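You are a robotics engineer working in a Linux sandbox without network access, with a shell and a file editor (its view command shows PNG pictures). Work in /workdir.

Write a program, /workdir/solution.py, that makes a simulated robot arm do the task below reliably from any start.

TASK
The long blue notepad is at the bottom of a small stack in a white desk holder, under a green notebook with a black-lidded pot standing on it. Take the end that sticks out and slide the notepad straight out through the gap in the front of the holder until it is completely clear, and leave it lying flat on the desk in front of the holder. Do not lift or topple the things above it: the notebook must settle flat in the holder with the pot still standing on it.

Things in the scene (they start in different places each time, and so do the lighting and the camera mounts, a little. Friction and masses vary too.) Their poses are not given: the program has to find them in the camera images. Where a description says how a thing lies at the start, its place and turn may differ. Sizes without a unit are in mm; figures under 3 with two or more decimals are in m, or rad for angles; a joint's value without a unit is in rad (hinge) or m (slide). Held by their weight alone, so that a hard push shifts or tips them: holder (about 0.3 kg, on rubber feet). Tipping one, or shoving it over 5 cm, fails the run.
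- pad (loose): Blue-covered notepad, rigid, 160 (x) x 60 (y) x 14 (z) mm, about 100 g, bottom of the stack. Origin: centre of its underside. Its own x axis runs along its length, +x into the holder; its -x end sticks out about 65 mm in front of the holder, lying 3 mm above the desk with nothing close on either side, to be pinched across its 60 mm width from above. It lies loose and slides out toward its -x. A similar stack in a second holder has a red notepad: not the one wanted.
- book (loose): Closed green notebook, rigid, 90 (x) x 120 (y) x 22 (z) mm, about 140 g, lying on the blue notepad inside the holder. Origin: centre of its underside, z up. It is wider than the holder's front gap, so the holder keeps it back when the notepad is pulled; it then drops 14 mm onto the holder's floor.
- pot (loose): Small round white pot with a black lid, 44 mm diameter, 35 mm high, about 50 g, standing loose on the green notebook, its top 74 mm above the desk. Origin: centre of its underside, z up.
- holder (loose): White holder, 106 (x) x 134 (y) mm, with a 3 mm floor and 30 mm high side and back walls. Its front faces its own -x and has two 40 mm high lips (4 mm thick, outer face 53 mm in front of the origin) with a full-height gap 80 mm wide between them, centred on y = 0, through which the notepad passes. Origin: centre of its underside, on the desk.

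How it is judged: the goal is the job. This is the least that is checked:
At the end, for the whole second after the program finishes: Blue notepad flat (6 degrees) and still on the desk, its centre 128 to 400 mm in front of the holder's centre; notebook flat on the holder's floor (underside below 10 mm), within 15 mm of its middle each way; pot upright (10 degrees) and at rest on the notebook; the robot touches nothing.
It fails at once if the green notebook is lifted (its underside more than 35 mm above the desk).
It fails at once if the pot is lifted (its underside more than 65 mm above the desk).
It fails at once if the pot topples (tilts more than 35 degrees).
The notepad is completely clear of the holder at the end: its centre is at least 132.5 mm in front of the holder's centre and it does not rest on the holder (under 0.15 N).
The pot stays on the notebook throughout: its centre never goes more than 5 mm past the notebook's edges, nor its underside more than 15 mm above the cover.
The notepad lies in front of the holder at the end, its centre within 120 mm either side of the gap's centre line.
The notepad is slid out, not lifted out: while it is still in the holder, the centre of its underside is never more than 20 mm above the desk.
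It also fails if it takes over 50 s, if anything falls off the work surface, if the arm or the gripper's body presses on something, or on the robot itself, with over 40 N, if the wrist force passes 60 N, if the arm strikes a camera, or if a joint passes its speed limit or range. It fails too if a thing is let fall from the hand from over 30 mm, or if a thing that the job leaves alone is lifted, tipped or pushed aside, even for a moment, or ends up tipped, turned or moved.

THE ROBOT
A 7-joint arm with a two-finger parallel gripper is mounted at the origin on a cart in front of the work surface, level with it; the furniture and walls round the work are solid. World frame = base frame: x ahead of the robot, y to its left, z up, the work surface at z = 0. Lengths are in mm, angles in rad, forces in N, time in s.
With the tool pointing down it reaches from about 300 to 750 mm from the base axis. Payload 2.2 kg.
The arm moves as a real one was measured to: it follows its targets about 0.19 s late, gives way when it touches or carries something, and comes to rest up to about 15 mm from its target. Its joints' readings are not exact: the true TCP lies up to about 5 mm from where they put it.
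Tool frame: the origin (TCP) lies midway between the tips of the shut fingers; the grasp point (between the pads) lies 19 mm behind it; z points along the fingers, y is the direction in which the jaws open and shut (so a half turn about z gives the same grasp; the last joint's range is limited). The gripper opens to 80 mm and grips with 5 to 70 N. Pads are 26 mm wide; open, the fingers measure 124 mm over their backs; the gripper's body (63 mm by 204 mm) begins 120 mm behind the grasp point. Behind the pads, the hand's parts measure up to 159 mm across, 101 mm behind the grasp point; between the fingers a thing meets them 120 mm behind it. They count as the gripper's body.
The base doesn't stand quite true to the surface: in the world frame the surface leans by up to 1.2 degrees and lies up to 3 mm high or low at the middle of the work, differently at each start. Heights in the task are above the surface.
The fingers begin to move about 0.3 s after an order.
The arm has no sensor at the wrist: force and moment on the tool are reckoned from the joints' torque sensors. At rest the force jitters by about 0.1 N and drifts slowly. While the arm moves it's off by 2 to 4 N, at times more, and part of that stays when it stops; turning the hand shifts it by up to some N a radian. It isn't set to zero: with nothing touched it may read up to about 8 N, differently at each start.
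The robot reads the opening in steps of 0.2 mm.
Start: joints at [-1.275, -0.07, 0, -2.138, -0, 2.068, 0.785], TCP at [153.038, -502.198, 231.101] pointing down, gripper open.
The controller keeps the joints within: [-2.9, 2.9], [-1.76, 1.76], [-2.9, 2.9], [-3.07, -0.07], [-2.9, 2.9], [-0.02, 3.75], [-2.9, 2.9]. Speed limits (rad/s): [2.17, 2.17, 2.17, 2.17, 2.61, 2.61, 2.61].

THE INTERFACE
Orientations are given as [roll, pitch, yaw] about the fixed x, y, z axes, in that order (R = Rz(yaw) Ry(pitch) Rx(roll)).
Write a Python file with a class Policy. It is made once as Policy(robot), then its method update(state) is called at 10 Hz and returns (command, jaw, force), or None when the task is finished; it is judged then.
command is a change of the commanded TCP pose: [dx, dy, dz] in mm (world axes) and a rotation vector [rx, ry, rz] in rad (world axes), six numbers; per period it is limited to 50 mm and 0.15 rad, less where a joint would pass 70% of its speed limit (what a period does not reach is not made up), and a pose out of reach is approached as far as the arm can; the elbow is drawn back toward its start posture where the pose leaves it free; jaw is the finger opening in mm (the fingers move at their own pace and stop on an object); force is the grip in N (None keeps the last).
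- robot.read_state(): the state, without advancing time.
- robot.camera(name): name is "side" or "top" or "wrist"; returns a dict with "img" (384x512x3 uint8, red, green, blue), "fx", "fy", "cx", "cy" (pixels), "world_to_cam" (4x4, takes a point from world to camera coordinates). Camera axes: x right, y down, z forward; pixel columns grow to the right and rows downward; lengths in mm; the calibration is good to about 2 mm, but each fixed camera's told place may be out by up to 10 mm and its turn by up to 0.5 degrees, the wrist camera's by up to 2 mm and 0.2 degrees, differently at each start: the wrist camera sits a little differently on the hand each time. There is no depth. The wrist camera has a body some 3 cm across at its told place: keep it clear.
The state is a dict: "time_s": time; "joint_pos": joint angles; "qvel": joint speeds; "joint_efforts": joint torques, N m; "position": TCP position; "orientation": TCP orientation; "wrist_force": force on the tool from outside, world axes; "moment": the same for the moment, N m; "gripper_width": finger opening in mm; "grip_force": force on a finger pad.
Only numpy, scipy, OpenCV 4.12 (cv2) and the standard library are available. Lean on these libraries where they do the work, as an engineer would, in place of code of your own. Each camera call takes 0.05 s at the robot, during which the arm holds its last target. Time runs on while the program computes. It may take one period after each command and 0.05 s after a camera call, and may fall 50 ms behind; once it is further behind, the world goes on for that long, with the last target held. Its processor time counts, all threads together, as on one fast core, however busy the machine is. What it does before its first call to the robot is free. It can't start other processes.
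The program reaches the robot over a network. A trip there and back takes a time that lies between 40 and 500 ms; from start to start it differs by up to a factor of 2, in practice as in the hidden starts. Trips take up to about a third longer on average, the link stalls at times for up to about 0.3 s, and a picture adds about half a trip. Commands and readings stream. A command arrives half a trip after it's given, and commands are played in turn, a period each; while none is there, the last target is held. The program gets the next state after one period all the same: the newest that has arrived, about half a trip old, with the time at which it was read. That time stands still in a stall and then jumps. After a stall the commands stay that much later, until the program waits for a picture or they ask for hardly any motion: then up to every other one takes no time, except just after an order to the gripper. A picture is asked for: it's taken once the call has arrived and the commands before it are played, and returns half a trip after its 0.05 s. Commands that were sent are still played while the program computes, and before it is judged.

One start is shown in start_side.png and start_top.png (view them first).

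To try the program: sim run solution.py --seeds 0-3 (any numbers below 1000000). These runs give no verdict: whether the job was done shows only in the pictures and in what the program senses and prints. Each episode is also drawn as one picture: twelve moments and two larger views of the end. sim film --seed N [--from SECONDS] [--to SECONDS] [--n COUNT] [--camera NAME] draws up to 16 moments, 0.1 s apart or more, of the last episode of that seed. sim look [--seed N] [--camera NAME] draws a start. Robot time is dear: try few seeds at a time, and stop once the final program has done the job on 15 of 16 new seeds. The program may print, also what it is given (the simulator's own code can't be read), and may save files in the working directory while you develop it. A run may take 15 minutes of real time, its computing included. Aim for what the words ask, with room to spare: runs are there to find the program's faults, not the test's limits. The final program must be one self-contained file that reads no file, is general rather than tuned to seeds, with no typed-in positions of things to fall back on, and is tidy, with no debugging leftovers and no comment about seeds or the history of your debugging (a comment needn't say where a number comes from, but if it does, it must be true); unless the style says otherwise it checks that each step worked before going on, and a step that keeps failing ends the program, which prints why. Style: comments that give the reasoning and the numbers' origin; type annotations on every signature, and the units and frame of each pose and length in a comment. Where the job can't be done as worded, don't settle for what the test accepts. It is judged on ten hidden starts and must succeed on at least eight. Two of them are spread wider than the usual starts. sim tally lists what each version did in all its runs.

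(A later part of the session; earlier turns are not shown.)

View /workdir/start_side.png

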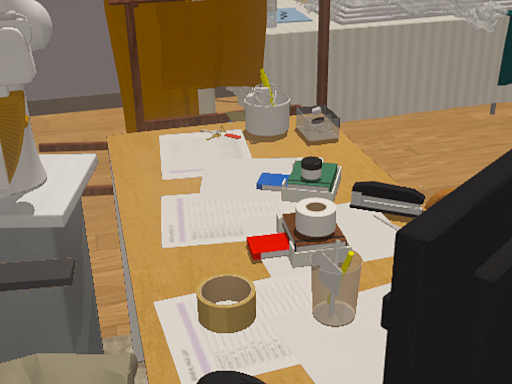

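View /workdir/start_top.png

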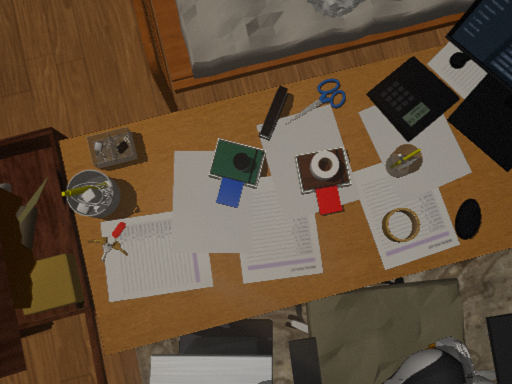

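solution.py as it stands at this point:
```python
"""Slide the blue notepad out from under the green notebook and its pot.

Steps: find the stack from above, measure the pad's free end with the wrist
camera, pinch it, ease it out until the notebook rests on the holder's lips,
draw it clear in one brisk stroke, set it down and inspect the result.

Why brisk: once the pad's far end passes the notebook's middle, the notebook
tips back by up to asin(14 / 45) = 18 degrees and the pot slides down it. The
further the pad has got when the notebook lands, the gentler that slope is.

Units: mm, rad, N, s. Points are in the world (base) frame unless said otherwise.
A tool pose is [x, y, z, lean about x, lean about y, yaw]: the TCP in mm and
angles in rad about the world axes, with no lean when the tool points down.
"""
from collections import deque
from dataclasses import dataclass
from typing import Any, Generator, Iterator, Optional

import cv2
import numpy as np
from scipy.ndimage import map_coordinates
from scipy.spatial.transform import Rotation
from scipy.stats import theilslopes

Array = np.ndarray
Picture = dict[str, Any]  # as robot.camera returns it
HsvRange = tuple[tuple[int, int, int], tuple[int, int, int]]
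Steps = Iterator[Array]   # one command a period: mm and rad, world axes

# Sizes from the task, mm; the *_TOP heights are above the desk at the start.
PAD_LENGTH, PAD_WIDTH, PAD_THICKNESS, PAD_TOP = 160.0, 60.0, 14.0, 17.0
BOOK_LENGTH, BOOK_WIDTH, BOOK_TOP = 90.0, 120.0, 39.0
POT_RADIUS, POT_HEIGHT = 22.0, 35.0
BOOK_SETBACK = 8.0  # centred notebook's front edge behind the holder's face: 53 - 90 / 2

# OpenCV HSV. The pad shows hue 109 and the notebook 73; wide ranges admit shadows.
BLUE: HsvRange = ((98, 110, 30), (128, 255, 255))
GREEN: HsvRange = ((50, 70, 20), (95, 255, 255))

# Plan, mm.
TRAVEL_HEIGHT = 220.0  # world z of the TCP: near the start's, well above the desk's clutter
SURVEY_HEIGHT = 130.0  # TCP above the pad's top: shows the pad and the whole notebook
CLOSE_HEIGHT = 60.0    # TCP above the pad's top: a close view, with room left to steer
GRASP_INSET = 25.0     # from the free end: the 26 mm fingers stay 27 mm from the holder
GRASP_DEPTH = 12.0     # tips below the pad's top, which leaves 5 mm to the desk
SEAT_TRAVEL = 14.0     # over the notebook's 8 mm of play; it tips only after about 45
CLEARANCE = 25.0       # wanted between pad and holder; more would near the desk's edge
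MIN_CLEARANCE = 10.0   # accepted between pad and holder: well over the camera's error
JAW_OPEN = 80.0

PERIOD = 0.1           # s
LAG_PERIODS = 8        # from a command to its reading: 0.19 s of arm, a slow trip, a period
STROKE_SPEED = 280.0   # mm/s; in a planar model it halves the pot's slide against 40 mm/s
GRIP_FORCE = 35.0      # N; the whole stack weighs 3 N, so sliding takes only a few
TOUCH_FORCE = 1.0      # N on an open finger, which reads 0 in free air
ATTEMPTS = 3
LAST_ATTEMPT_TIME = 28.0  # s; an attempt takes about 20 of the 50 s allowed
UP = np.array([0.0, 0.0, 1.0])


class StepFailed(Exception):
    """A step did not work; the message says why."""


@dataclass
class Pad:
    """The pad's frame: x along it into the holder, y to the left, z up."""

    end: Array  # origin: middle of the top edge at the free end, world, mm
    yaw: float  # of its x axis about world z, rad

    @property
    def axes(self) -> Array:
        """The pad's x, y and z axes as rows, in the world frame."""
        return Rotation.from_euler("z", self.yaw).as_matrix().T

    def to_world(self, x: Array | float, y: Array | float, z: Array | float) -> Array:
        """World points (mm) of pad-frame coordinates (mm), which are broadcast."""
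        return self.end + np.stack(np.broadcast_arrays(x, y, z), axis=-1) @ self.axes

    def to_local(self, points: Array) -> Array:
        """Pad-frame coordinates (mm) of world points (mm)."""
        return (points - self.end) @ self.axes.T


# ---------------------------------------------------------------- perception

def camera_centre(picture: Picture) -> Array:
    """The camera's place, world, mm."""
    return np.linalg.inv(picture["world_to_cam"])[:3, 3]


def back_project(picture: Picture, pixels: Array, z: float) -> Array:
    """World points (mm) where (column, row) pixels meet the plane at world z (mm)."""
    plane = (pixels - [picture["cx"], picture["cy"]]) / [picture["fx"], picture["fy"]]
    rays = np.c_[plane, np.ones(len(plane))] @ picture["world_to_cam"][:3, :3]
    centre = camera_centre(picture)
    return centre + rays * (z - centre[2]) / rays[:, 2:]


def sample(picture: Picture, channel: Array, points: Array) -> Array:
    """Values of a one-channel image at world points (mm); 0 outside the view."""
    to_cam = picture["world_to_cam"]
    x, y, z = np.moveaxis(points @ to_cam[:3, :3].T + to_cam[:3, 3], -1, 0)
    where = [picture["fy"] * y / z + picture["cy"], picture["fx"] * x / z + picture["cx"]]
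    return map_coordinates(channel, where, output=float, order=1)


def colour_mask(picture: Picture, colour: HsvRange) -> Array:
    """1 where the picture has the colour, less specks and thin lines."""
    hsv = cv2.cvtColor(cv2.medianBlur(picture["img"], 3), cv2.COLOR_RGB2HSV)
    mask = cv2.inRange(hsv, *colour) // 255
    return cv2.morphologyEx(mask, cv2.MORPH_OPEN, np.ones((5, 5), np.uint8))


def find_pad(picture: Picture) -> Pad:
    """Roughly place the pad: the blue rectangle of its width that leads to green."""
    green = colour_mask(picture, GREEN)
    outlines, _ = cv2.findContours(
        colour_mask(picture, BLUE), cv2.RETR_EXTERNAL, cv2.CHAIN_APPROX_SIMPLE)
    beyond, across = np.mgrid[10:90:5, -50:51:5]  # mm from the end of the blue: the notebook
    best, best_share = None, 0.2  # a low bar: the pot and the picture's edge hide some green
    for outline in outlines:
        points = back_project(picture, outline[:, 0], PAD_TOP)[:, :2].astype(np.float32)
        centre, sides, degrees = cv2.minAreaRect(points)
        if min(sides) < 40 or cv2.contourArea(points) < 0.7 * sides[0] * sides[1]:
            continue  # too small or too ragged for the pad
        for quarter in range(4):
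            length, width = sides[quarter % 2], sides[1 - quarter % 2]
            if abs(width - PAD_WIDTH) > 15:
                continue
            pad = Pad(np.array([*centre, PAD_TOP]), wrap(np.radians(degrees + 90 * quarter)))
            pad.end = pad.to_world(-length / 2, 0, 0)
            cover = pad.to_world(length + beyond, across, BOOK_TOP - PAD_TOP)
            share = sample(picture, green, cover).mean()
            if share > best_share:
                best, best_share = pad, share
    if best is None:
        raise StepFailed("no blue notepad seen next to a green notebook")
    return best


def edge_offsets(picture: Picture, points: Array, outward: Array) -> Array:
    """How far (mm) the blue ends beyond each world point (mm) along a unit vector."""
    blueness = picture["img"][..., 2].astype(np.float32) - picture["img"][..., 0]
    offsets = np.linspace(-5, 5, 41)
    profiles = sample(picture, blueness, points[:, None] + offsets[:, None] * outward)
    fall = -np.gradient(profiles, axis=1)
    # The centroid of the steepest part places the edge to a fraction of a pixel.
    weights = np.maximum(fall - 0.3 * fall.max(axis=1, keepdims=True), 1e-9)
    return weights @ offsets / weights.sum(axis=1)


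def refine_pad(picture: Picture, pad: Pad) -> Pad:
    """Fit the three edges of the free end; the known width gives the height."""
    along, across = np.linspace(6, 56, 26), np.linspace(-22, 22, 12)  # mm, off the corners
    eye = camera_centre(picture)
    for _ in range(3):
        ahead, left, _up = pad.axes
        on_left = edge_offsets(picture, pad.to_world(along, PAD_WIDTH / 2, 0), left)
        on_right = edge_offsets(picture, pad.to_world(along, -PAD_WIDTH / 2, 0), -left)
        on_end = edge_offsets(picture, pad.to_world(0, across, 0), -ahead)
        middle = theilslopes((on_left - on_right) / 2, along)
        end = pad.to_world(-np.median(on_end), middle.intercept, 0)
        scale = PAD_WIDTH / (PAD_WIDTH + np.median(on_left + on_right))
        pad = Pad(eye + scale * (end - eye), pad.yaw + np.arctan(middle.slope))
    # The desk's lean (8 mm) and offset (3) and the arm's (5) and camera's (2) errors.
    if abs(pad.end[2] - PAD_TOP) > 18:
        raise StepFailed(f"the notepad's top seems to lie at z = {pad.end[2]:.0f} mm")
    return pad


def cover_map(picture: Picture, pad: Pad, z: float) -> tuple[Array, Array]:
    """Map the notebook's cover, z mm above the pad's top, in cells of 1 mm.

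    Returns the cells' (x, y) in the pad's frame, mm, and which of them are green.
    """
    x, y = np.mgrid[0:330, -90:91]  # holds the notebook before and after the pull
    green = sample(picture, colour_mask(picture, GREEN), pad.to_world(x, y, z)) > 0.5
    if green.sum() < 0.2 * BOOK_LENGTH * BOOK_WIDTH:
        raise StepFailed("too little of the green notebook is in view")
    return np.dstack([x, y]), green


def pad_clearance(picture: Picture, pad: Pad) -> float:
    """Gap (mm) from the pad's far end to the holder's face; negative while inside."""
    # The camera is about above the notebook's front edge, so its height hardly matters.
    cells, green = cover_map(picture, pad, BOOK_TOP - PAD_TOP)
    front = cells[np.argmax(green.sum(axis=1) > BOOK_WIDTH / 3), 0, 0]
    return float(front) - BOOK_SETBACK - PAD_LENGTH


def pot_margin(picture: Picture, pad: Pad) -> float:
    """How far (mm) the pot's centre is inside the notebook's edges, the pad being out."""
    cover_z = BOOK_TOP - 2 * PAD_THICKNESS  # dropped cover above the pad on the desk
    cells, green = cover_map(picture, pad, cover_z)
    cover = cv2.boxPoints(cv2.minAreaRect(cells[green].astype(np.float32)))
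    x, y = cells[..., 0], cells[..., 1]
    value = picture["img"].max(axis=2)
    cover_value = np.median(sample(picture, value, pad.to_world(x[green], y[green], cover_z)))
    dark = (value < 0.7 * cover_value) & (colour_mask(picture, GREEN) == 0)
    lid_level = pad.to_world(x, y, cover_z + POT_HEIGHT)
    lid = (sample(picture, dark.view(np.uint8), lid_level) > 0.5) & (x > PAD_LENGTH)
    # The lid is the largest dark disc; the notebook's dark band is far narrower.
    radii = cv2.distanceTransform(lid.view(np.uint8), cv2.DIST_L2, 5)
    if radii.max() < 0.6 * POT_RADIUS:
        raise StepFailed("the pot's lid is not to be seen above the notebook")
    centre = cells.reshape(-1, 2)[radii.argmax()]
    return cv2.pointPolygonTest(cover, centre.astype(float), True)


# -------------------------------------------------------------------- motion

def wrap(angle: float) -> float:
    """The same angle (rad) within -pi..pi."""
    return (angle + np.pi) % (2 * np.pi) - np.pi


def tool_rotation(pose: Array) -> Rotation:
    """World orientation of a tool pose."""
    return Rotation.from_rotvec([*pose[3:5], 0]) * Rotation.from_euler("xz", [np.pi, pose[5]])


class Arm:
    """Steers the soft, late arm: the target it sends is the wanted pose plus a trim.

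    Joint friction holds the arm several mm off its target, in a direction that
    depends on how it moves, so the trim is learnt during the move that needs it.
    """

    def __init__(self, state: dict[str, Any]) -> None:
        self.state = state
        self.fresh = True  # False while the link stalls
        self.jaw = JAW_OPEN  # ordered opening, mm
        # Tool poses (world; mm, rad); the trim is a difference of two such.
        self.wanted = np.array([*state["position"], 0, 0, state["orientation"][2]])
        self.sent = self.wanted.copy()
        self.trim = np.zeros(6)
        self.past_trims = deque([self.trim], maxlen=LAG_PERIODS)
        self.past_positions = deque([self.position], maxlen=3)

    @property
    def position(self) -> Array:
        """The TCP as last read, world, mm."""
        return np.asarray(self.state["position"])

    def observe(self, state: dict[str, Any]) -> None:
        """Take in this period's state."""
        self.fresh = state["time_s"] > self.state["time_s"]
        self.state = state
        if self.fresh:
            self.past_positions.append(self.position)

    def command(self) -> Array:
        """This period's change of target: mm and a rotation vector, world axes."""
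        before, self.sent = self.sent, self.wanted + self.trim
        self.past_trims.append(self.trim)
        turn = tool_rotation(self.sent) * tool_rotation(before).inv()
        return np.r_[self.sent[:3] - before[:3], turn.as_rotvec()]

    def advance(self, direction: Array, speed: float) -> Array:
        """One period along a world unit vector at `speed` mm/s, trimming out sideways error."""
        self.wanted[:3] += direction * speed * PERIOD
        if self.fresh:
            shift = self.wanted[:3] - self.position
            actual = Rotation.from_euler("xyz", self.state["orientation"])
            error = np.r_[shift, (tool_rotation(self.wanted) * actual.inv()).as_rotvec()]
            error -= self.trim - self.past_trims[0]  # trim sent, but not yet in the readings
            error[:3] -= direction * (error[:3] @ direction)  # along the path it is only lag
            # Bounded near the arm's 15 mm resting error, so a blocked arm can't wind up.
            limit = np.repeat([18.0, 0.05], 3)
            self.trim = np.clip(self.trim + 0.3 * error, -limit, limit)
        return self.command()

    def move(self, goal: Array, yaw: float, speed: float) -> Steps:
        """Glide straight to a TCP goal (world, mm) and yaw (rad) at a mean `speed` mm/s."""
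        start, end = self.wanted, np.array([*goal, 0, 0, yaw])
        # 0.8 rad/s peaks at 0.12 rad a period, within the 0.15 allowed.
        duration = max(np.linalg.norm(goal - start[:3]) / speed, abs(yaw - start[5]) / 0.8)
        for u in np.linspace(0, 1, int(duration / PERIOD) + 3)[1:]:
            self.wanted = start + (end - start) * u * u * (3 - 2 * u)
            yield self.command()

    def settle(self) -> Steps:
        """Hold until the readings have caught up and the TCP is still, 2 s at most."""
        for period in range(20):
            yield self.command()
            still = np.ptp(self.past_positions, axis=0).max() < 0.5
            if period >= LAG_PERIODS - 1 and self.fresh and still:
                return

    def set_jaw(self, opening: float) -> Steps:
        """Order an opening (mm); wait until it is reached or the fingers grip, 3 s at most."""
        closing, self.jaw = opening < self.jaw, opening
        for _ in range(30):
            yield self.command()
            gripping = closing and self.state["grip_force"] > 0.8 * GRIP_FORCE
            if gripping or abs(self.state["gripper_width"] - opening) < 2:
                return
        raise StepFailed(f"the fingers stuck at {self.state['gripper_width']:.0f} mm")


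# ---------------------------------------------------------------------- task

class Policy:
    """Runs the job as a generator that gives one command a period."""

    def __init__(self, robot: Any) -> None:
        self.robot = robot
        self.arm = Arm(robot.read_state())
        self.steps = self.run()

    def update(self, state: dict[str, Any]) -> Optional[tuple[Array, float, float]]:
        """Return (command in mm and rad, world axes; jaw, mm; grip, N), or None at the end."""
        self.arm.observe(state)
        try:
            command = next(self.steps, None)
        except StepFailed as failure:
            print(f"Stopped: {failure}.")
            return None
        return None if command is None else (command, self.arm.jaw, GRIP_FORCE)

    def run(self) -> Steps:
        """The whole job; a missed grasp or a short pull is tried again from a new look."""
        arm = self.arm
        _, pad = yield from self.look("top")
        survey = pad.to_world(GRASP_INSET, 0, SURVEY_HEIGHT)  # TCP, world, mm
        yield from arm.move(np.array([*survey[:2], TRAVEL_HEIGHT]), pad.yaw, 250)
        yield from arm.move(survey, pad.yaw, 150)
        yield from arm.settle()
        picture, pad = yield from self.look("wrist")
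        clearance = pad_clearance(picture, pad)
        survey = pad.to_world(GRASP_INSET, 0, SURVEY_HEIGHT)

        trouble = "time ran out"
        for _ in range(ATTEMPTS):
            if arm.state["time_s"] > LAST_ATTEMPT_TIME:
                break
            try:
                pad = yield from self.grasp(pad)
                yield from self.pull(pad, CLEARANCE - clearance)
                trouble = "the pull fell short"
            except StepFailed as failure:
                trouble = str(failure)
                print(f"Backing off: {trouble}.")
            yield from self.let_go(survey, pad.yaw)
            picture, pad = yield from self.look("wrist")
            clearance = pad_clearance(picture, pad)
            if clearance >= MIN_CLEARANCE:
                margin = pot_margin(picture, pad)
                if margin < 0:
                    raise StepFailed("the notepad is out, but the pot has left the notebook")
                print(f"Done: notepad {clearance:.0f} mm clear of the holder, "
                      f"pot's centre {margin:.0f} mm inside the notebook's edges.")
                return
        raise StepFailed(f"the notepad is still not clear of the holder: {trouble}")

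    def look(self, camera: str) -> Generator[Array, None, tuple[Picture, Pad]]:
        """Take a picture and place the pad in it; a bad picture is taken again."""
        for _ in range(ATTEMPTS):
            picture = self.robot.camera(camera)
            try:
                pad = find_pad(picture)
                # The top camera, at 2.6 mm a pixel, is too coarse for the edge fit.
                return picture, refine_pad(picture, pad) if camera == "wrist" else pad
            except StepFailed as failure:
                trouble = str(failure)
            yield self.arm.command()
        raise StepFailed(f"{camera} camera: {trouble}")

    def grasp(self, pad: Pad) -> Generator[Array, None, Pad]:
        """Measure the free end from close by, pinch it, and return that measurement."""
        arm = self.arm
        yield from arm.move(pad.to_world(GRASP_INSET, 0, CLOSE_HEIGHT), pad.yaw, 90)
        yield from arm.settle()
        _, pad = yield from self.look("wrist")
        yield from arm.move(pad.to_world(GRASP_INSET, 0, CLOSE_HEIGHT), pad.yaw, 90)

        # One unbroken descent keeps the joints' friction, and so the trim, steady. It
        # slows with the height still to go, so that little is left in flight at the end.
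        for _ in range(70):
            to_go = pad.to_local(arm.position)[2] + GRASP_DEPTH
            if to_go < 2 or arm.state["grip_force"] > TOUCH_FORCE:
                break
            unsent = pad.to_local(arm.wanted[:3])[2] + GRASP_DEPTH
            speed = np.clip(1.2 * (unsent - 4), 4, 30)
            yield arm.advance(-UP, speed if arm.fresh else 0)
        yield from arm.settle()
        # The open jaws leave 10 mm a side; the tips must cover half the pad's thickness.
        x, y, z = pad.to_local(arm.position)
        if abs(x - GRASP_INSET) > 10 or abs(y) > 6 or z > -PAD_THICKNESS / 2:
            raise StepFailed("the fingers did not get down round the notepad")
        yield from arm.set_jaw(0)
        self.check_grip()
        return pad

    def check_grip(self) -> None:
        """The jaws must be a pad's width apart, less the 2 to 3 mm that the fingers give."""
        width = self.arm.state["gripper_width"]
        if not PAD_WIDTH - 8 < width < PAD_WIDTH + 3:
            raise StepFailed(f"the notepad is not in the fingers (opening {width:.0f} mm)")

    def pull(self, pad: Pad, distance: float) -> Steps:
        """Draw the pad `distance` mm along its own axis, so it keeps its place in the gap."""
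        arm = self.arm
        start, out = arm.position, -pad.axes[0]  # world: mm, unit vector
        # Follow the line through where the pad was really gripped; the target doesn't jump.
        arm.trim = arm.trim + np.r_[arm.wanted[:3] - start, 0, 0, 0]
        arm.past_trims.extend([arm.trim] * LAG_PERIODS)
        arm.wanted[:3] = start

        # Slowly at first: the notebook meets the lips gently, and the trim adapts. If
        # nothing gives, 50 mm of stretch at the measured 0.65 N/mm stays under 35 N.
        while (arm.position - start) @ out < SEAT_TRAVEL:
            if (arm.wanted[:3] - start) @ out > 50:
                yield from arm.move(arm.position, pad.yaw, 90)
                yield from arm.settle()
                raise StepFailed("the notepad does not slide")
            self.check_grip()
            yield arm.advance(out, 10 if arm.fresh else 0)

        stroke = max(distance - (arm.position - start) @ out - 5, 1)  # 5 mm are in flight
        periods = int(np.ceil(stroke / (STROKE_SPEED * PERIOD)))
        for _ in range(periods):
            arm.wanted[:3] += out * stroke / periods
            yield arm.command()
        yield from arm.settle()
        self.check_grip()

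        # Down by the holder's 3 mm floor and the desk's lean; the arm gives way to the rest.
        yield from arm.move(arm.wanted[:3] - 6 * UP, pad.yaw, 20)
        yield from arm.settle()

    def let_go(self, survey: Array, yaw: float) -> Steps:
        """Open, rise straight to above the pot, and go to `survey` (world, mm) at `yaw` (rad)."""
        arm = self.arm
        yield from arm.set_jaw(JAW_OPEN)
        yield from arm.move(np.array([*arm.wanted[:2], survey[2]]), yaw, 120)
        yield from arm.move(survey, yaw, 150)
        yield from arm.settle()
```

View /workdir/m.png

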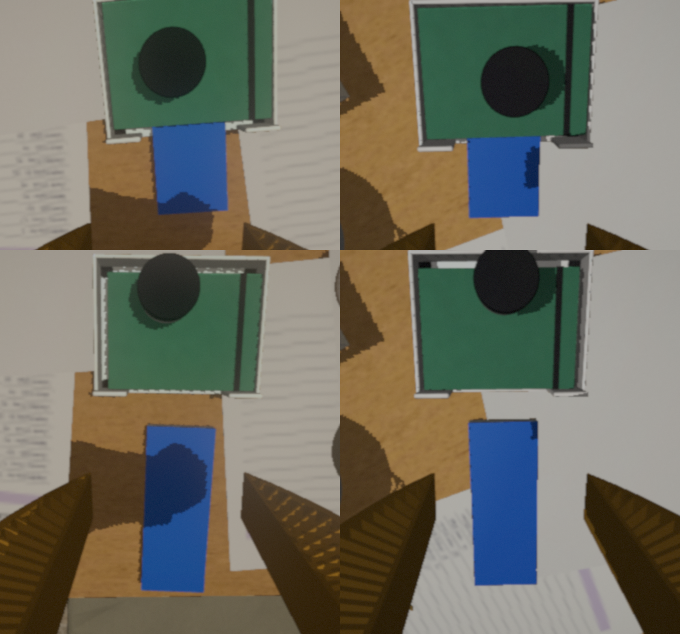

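```bash
cd /workdir; sim film --seed 1 --from 16.7 --to 17.2 --n 6 --camera side; sim film --seed 2 --from 19.4 --to 19.9 --n 6 --camera side;  sim film --seed 2 --from 19.3 --to 19.8 --n 6 --camera wrist; python3 -c "
import cv2,glob
for f in sorted(glob.glob('pics/part*')):print(f,cv2.imread(f).shape)"
```

```text
picture: /workdir/pics/part_1_1.png
picture: /workdir/pics/part_2_2.png
picture: /workdir/pics/part_3_2.png
pics/part_0_1.png (900, 1200, 3)
pics/part_1_1.png (600, 1200, 3)
pics/part_2_2.png (600, 1200, 3)
pics/part_3_2.png (600, 1200, 3)
```

```bash
cd /workdir; python3 -c "
import cv2,numpy as np
rows=[]
for f,(u,v,h) in (('pics/part_1_1.png',(205,195,50)),('pics/part_2_2.png',(238,130,36))):
    I=cv2.imread(f)
    T=[cv2.resize(I[300*(k//3)+v-h*3//4:300*(k//3)+v+h*3//4,400*(k%3)+u-h:400*(k%3)+u+h],(440,330),interpolation=cv2.INTER_CUBIC) for k in range(6)]
    rows+=[np.hstack(T[:3]),np.hstack(T[3:])]
cv2.imwrite('m.png',np.vstack(rows))"
```

View /workdir/m.png

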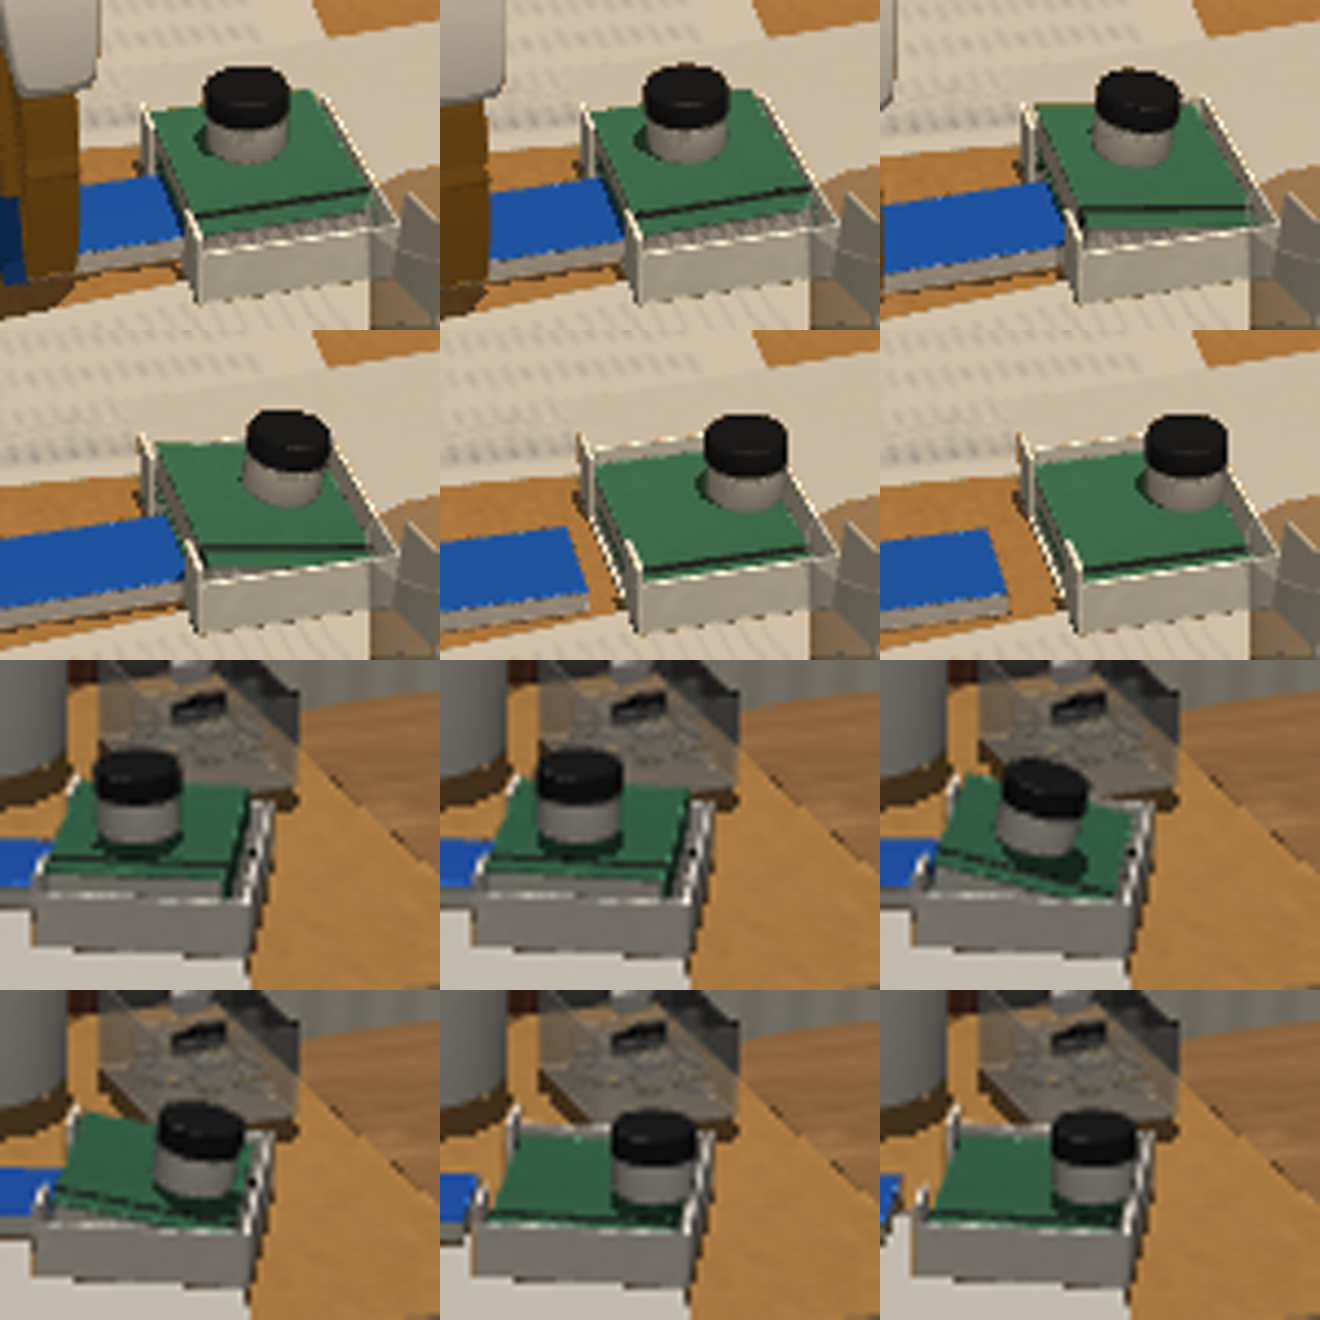

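```bash
cd /workdir; cp solution.py brisk.py; python3 - <<'E'
s=open('solution.py').read()
a=s.index("        arm.wanted[:3] = start\n");b=s.index("    def let_go")
s=s[:a]+'''        # Aim a little high: pressing the pad on the floor's edge would lever the stack up.
        arm.wanted[:3] = start + PULL_RISE * UP

        while (to_go := distance - (arm.position - start) @ out) > 6:  # 6 mm are in flight
            self.check_grip()
            # The arm trails by up to 25 mm; 45 mm at its measured 0.65 N/mm is under 30 N.
            if (arm.wanted[:3] - arm.position) @ out > 45:
                yield from arm.move(arm.position, pad.yaw, 90)
                yield from arm.settle()
                raise StepFailed(f"the notepad stuck with {to_go:.0f} mm to go")
            yield arm.advance(out, PULL_SPEED if arm.fresh else 0)

        # Down by the rise and the holder's 3 mm floor, onto the desk.
        yield from arm.move(arm.wanted[:3] - (PULL_RISE + 3) * UP, pad.yaw, 20)
        yield from arm.settle()

'''+s[b:]
s=s.replace('''SEAT_TRAVEL = 14.0     # over the notebook's 8 mm of play; it tips only after about 45
''','''PULL_RISE = 1.0        # of the pull's line above the grasp: about the arm's wander in height
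''').replace('''STROKE_SPEED = 280.0   # mm/s; in a planar model it halves the pot's slide against 40 mm/s
''','''PULL_SPEED = 14.0      # mm/s: 11 mm per lag, slow enough to steer within the gap
''')
open('solution.py','w').write(s)
E
cat solution.py devtail.py > dev.py; sim run dev.py --seeds 1-2; python3 show.py 2 0 1 | grep -v "^[0-9.]* grasp" | awk '!/^[0-9]/ || NR%3==0'
```

View /workdir/m.png

```text
seed 1: ran (28.89 s)
  peaks (forces smoothed over 0.04 s; joint_speed as a share of its limit): {'wrist_N': 3.01, 'joint_speed': 0.22}
  printed:
    Done: notepad 23 mm clear of the holder, pot's centre 14 mm inside the notebook's edges.
    data/r1799217803347.pkl
seed 2: ran (31.96 s)
  peaks (forces smoothed over 0.04 s; joint_speed as a share of its limit): {'wrist_N': 3.49, 'joint_speed': 0.26}
  printed:
    Done: notepad 27 mm clear of the holder, pot's centre 16 mm inside the notebook's edges.
    data/r1799217805014.pkl
seed 1 drawn, picture: /workdir/pics/film_6_1.png
seed 2 drawn, picture: /workdir/pics/film_6_2.png
2 run
== 0 data/r1799217803347.pkl [ 465.  -378.2   19.7] 14.5
13.48 pull [ 22.   -0.4 -10.9] [ 24.8  -0.4 -11.9] [ 1.5  0.5 -1.4] [-0.1  0.   0. ] [ 3.6  2.7  0.5] 57.6 34.9
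13.78 pull [ 17.8  -0.4 -10.9] [ 24.8  -0.4 -11.9] [ 1.5  0.5 -1.1] [-0.1  0.   0. ] [ 3.9  3.   0.2] 57.6 34.9
14.08 pull [ 13.6  -0.4 -10.9] [ 24.4  -0.8 -11.9] [ 1.5  0.7 -1. ] [-0.  -0.   0.1] [ 4.3  4.5  1.5] 57.6 34.9
14.38 pull [  9.4  -0.4 -10.9] [ 23.   -2.1 -12.2] [ 1.5  1.4 -0.5] [-0.1 -0.1  0.2] [ 3.1  5.4  1.7] 57.6 34.9
14.68 pull [  5.2  -0.4 -10.9] [ 20.5  -3.2 -12.3] [ 1.5  2.5  0. ] [-0.2 -0.1  0.1] [ 4.7  6.1  1.6] 57.6 34.9
14.98 pull [  1.   -0.4 -10.9] [ 17.2  -3.2 -12.1] [ 1.5  3.2  0.2] [-0.3 -0.1 -0. ] [ 4.7  4.9  1.5] 57.6 34.9
15.28 pull [ -3.2  -0.4 -10.9] [ 13.6  -2.5 -12.1] [ 1.5  3.6  0.6] [-0.2 -0.1 -0. ] [ 4.3  4.5 -0.2] 57.6 35.0
15.58 pull [ -7.4  -0.4 -10.9] [  9.1  -1.8 -12. ] [ 1.5  3.9  1. ] [-0.1 -0.   0. ] [ 4.2  3.2 -0.4] 57.6 35.0
15.88 pull [-11.6  -0.4 -10.9] [  4.8  -1.3 -11.9] [ 1.5  4.1  1.2] [-0.1  0.   0. ] [ 2.9  4.9 -0. ] 57.6 34.9
16.18 pull [-15.8  -0.4 -10.9] [  0.6  -0.9 -11.9] [ 1.5  4.2  1.5] [-0.1  0.   0. ] [ 2.6  4.   1.1] 57.6 34.9
16.48 pull [-20.   -0.4 -10.9] [ -3.5  -0.7 -11.8] [ 1.5  4.3  1.8] [-0.   0.   0.1] [ 3.5  4.   0.5] 57.6 34.9
16.78 pull [-24.2  -0.4 -10.9] [ -7.9  -0.5 -11.7] [ 1.5  4.3  2. ] [ 0.   0.   0.1] [ 3.5  3.6  1.2] 57.6 34.9
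17.08 pull [-28.4  -0.4 -10.9] [-12.2  -0.5 -11.7] [ 1.5  4.3  2.2] [ 0.   0.   0.1] [ 4.1  4.   0.9] 57.6 34.9
17.38 pull [-32.6  -0.4 -10.9] [-16.5  -0.4 -11.7] [ 1.5  4.3  2.5] [ 0.  0.  0.] [ 5.3  4.7 -0.6] 57.6 34.9
17.68 pull [-36.8  -0.4 -10.9] [-20.8  -0.4 -11.6] [ 1.5  4.3  2.7] [ 0.  0.  0.] [ 4.7  5.3 -0.3] 57.6 34.9
17.98 pull [-41.   -0.4 -10.9] [-26.9  -0.2 -12. ] [ 1.5  4.2  3.1] [ 0.1  0.2 -0. ] [ 2.1  5.6 -0.7] 57.6 35.0
18.28 pull [-45.2  -0.4 -10.9] [-31.7  -0.1 -12.3] [ 1.5  4.1  3.7] [ 0.1  0.2 -0. ] [ 4.2  3.1  0.8] 57.6 35.0
18.58 pull [-49.4  -0.4 -10.9] [-36.   -0.  -12.3] [ 1.5  4.   4. ] [ 0.1  0.1  0. ] [ 3.5  3.9 -1.1] 57.6 35.0
18.88 pull [-53.6  -0.4 -10.9] [-40.6   0.1 -12.2] [ 1.5  3.8  4.3] [ 0.1  0.1  0. ] [ 4.2  2.4 -0.8] 57.6 35.0
19.18 pull [-57.8  -0.4 -10.9] [-44.9   0.2 -12.2] [ 1.5  3.6  4.8] [ 0.2  0.1  0. ] [ 3.4  2.8 -0.1] 57.6 35.0
19.48 pull [-62.   -0.4 -10.9] [-49.2   0.1 -12.1] [ 1.5  3.5  5.1] [ 0.1  0.1  0. ] [ 4.7  1.8 -1.4] 57.6 35.0
19.78 pull [-66.2  -0.4 -10.9] [-53.7   0.1 -12. ] [ 1.5  3.3  5.4] [ 0.1  0.1  0. ] [ 2.3  2.9 -1.7] 57.6 35.0
20.08 pull [-70.4  -0.4 -10.9] [-58.    0.2 -11.9] [ 1.5  3.1  5.7] [ 0.1  0.1  0. ] [ 2.1  3.2 -2. ] 57.6 35.0
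20.38 pull [-74.6  -0.4 -10.9] [-62.3   0.1 -11.8] [ 1.5  3.   6. ] [ 0.1  0.1  0. ] [ 4.5  4.8 -2.8] 57.6 35.0
20.68 pull [-78.8  -0.4 -10.9] [-67.1   0.1 -11.8] [ 1.5  2.9  6.2] [ 0.1  0.1 -0. ] [ 2.9  1.7  0.1] 57.6 35.0
20.98 pull [-83.   -0.4 -10.9] [-72.    0.6 -12.4] [ 1.5  2.5  6.7] [ 0.2  0.1 -0. ] [ 3.8  3.5 -1.3] 57.6 35.0
21.28 pull [-87.2  -0.4 -10.9] [-76.1   0.4 -12.3] [ 1.5  2.2  7.2] [ 0.2  0.1 -0. ] [ 4.4  4.2 -2.6] 57.6 35.0
21.57 pull [-91.4  -0.4 -10.9] [-80.2  -0.  -11.6] [ 1.5  2.3  7.2] [ 0.1  0.1  0. ] [ 4.6  4.7 -0.7] 57.6 35.0
21.88 pull/move [-94.2  -0.4 -11.5] [-84.6  -0.1 -11.2] [ 1.5  2.3  7.1] [ 0.1  0.   0. ] [ 4.1  5.2 -1. ] 57.6 35.0
22.18 pull/move [-94.2  -0.4 -14.9] [-88.7   0.  -11.3] [ 1.5  2.3  7.1] [ 0.1  0.   0. ] [ 3.5  4.9 -1.8] 57.6 35.0
22.48 pull/settle [-94.2  -0.4 -14.9] [-91.    0.4 -12.1] [ 1.5  2.3  7.1] [ 0.1  0.  -0. ] [ 3.7  4.1 -1. ] 57.6 35.0
22.78 pull/settle [-94.2  -0.4 -14.9] [-91.4   1.2 -13.1] [ 1.5  2.3  7.1] [ 0.1  0.  -0. ] [ 3.5  4.8 -0.2] 57.6 35.0
23.08 let_go/set_jaw [-94.2  -0.4 -14.9] [-91.4   1.2 -13.1] [ 1.5  2.3  7.1] [ 0.  0. -0.] [ 3.6  5.4  0. ] 57.6 35.0
24.28 let_go/move [-94.2  -0.4  14. ] [-91.3   0.3 -12.9] [ 1.5  2.3  7.1] [-0.1 -0.1 -0. ] [ 3.6  5.   0.3] 80.0 0.0
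25.48 let_go/move [-79.2  -0.5 130.9] [-90.3  -2.  111.6] [ 1.5  2.3  7.1] [-1.3 -0.7 -0.1] [ 3.   5.5 -2. ] 80.0 0.0
26.68 let_go/settle [ 25.1  -1.  130.9] [  24.2    6.1  136.8] [ 1.5  2.3  7.1] [-1.1 -1.9  1.2] [ 3.1  4.6  0.4] 80.0 0.0
 pad moved [-116.9   -1.7    0.7] -0.7
== 1 data/r1799217805014.pkl [ 548.5  107.2   17.2] -9.9
15.68 pull [ 23.4  -0.2 -11. ] [ 24.8  -0.2 -12. ] [ 0.8  3.7 -1.1] [-0.  0.  0.] [ 0.8  2.2 -2.9] 57.6 35.0
15.98 pull [ 19.2  -0.2 -11. ] [ 24.8  -0.2 -12. ] [ 0.8  3.7 -0.7] [-0.  0.  0.] [ 0.7  2.2 -2.8] 57.6 35.0
16.28 pull [ 15.   -0.2 -11. ] [ 24.8  -0.2 -12.1] [ 0.8  3.7 -0.5] [-0.  0.  0.] [ 0.9  1.4 -1.4] 57.6 35.0
16.58 pull [ 10.8  -0.2 -11. ] [ 24.7  -0.1 -12.2] [ 0.8  3.7 -0.1] [-0.  -0.1  0. ] [ 1.2  1.5  0.1] 57.6 35.0
16.88 pull [  6.6  -0.2 -11. ] [ 24.    0.3 -12.4] [ 0.8  3.5  0.4] [ 0.1 -0.4  0.1] [ 1.5  0.1 -0.5] 57.6 35.0
17.17 pull [  2.4  -0.2 -11. ] [ 20.2   1.3 -12.4] [ 0.8  2.8  0.8] [ 0.1 -0.4  0.3] [ 0.8  0.5 -2.2] 57.6 35.0
17.48 pull [ -1.8  -0.2 -11. ] [ 16.5   1.5 -12.3] [ 0.8  2.3  1.1] [ 0.1 -0.3  0.4] [ 2.4  0.9 -3.9] 57.6 35.0
17.78 pull [ -6.   -0.2 -11. ] [ 12.6   1.2 -12.3] [ 0.8  2.1  1.6] [ 0.1 -0.2  0.4] [ 1.2  1.4 -1.6] 57.6 35.0
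18.07 pull [-10.2  -0.2 -11. ] [  8.3   0.8 -12.3] [ 0.8  1.8  1.9] [ 0.1 -0.1  0.5] [ 2.3  1.2 -0.6] 57.6 35.0
18.38 pull [-14.4  -0.2 -11. ] [  3.8   0.4 -12.2] [ 0.8  1.7  2.3] [ 0.1 -0.   0.5] [ 1.6  3.7 -0. ] 57.6 35.0
18.68 pull [-18.6  -0.2 -11. ] [ -0.3   0.1 -12.2] [ 0.8  1.7  2.6] [ 0.1  0.1  0.6] [ 2.6  1.  -1.4] 57.6 35.0
18.97 pull [-22.8  -0.2 -11. ] [ -4.5  -0.2 -12.2] [ 0.8  1.8  3. ] [ 0.1  0.1  0.7] [ 1.2  3.6 -2.1] 57.6 35.0
19.27 pull [-25.6  -0.2 -11. ] [ -9.1  -0.4 -12.2] [ 0.8  1.8  3.3] [ 0.1  0.1  0.7] [ 1.4  2.2 -2.5] 57.6 35.0
19.58 pull [-29.8  -0.2 -11. ] [-12.1  -0.4 -12.2] [ 0.8  1.9  3.7] [ 0.1  0.1  0.6] [ 0.6  1.9 -2.8] 57.6 35.0
19.88 pull [-34.   -0.2 -11. ] [-16.1  -0.1 -12.2] [ 0.8  1.8  4. ] [ 0.1  0.1  0.3] [ 1.9  1.1 -3.4] 57.6 35.0
20.18 pull [-38.2  -0.2 -11. ] [-20.6   0.  -12.2] [ 0.8  1.7  4.3] [ 0.   0.1  0.1] [ 0.9  0.8 -4.9] 57.6 35.0
20.48 pull [-42.4  -0.2 -11. ] [-25.2  -0.1 -12.2] [ 0.8  1.8  4.7] [ 0.   0.1  0.1] [ 2.3  1.3 -4. ] 57.6 35.0
20.78 pull [-46.6  -0.2 -11. ] [-30.3  -0.3 -12.2] [ 0.8  1.8  5. ] [-0.   0.2  0.1] [ 1.1  1.  -4. ] 57.6 35.0
21.08 pull [-50.8  -0.2 -11. ] [-35.8  -0.4 -12.2] [ 0.8  1.9  5.4] [-0.1  0.3  0. ] [ 1.4  3.4 -4.3] 57.6 35.0
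21.38 pull [-55.   -0.2 -11. ] [-40.1  -0.5 -12.2] [ 0.8  2.   5.8] [-0.1  0.3  0. ] [ 1.4  2.2 -4.3] 57.6 35.0
21.68 pull [-59.2  -0.2 -11. ] [-44.6  -0.5 -12.3] [ 0.8  2.1  6.2] [-0.1  0.2  0. ] [ 1.6  1.2 -2.6] 57.6 35.0
21.98 pull [-63.4  -0.2 -11. ] [-49.4  -0.6 -12.2] [ 0.8  2.3  6.5] [-0.1  0.2 -0. ] [ 2.1 -0.9 -4. ] 57.6 35.0
22.27 pull [-67.6  -0.2 -11. ] [-53.8  -0.6 -12.1] [ 0.8  2.4  6.8] [-0.1  0.2 -0. ] [ 1.8  1.8 -2.5] 57.6 35.0
22.58 pull [-71.8  -0.2 -11. ] [-58.4  -0.6 -12.1] [ 0.8  2.5  7.1] [-0.1  0.2 -0. ] [ 0.8 -1.9 -5.2] 57.6 35.0
22.88 pull [-76.   -0.2 -11. ] [-62.8  -0.6 -12. ] [ 0.8  2.7  7.4] [-0.1  0.2 -0. ] [ 1.1  1.  -3.9] 57.6 35.0
23.17 pull [-80.2  -0.2 -11. ] [-67.2  -0.7 -11.9] [ 0.8  2.8  7.7] [-0.1  0.2 -0. ] [-0.2  0.4 -2.6] 57.6 35.0
23.48 pull [-84.4  -0.2 -11. ] [-71.8  -0.6 -11.6] [ 0.8  2.9  7.8] [-0.1  0.1 -0. ] [-0.3 -0.4 -2.6] 57.6 35.0
23.77 pull [-88.6  -0.2 -11. ] [-76.7  -0.8 -11.9] [ 0.8  3.1  8.1] [-0.1  0.2  0. ] [-1.2  0.1 -3.1] 57.6 35.0
24.08 pull [-92.8  -0.2 -11. ] [-81.   -0.8 -11.8] [ 0.8  3.3  8.4] [-0.1  0.2  0. ] [ 0.6  2.  -1.7] 57.6 35.0
24.38 pull [-97.   -0.2 -11. ] [-85.   -0.7 -11.5] [ 0.8  3.4  8.5] [-0.1  0.1  0. ] [ 1.8  0.2 -3.4] 57.6 35.0
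24.68 pull/move [-99.8  -0.2 -11.6] [-89.3  -0.6 -11.2] [ 0.8  3.5  8.4] [-0.1  0.1  0. ] [ 2.  -0.  -3.5] 57.6 35.0
24.98 pull/move [-99.8  -0.2 -15. ] [-93.5  -0.6 -11.1] [ 0.8  3.5  8.4] [-0.1  0.   0. ] [ 1.6 -0.4 -3.2] 57.6 35.0
25.28 pull/settle [-99.8  -0.2 -15. ] [-96.4  -0.7 -11.6] [ 0.8  3.5  8.4] [-0.1 -0.   0. ] [ 1.   1.2 -6. ] 57.6 35.0
25.57 pull/settle [-99.8  -0.2 -15. ] [-97.3  -1.1 -12.5] [ 0.8  3.5  8.4] [-0.  -0.1  0. ] [-0.1  1.  -4.1] 57.6 35.0
25.98 let_go/set_jaw [-99.8  -0.2 -15. ] [-97.4  -0.9 -12.5] [ 0.8  3.5  8.4] [-0.  -0.1  0. ] [ 0.5  0.5 -3.9] 57.6 35.0
27.18 let_go/move [-99.8  -0.2  32.5] [-96.6  -0.1 -12.2] [ 0.8  3.5  8.4] [ 0.1 -0.2  0. ] [-1.  -2.7 -3. ] 80.0 0.0
28.36 let_go/move [-55.5  -0.7 128.8] [-93.   -0.7 120.4] [ 0.8  3.5  8.4] [ 0.2 -1.7 -0.1] [ 0.1  0.8 -1.9] 80.0 0.0
29.57 let_go/settle [ 25.9  -1.6 128.8] [ 23.5  -3.4 134.7] [ 0.8  3.5  8.4] [ 0.1 -2.2 -1.7] [-1.   1.3 -2.8] 80.0 0.0
 pad moved [-124.9   -7.7   -9.6] -0.1
```

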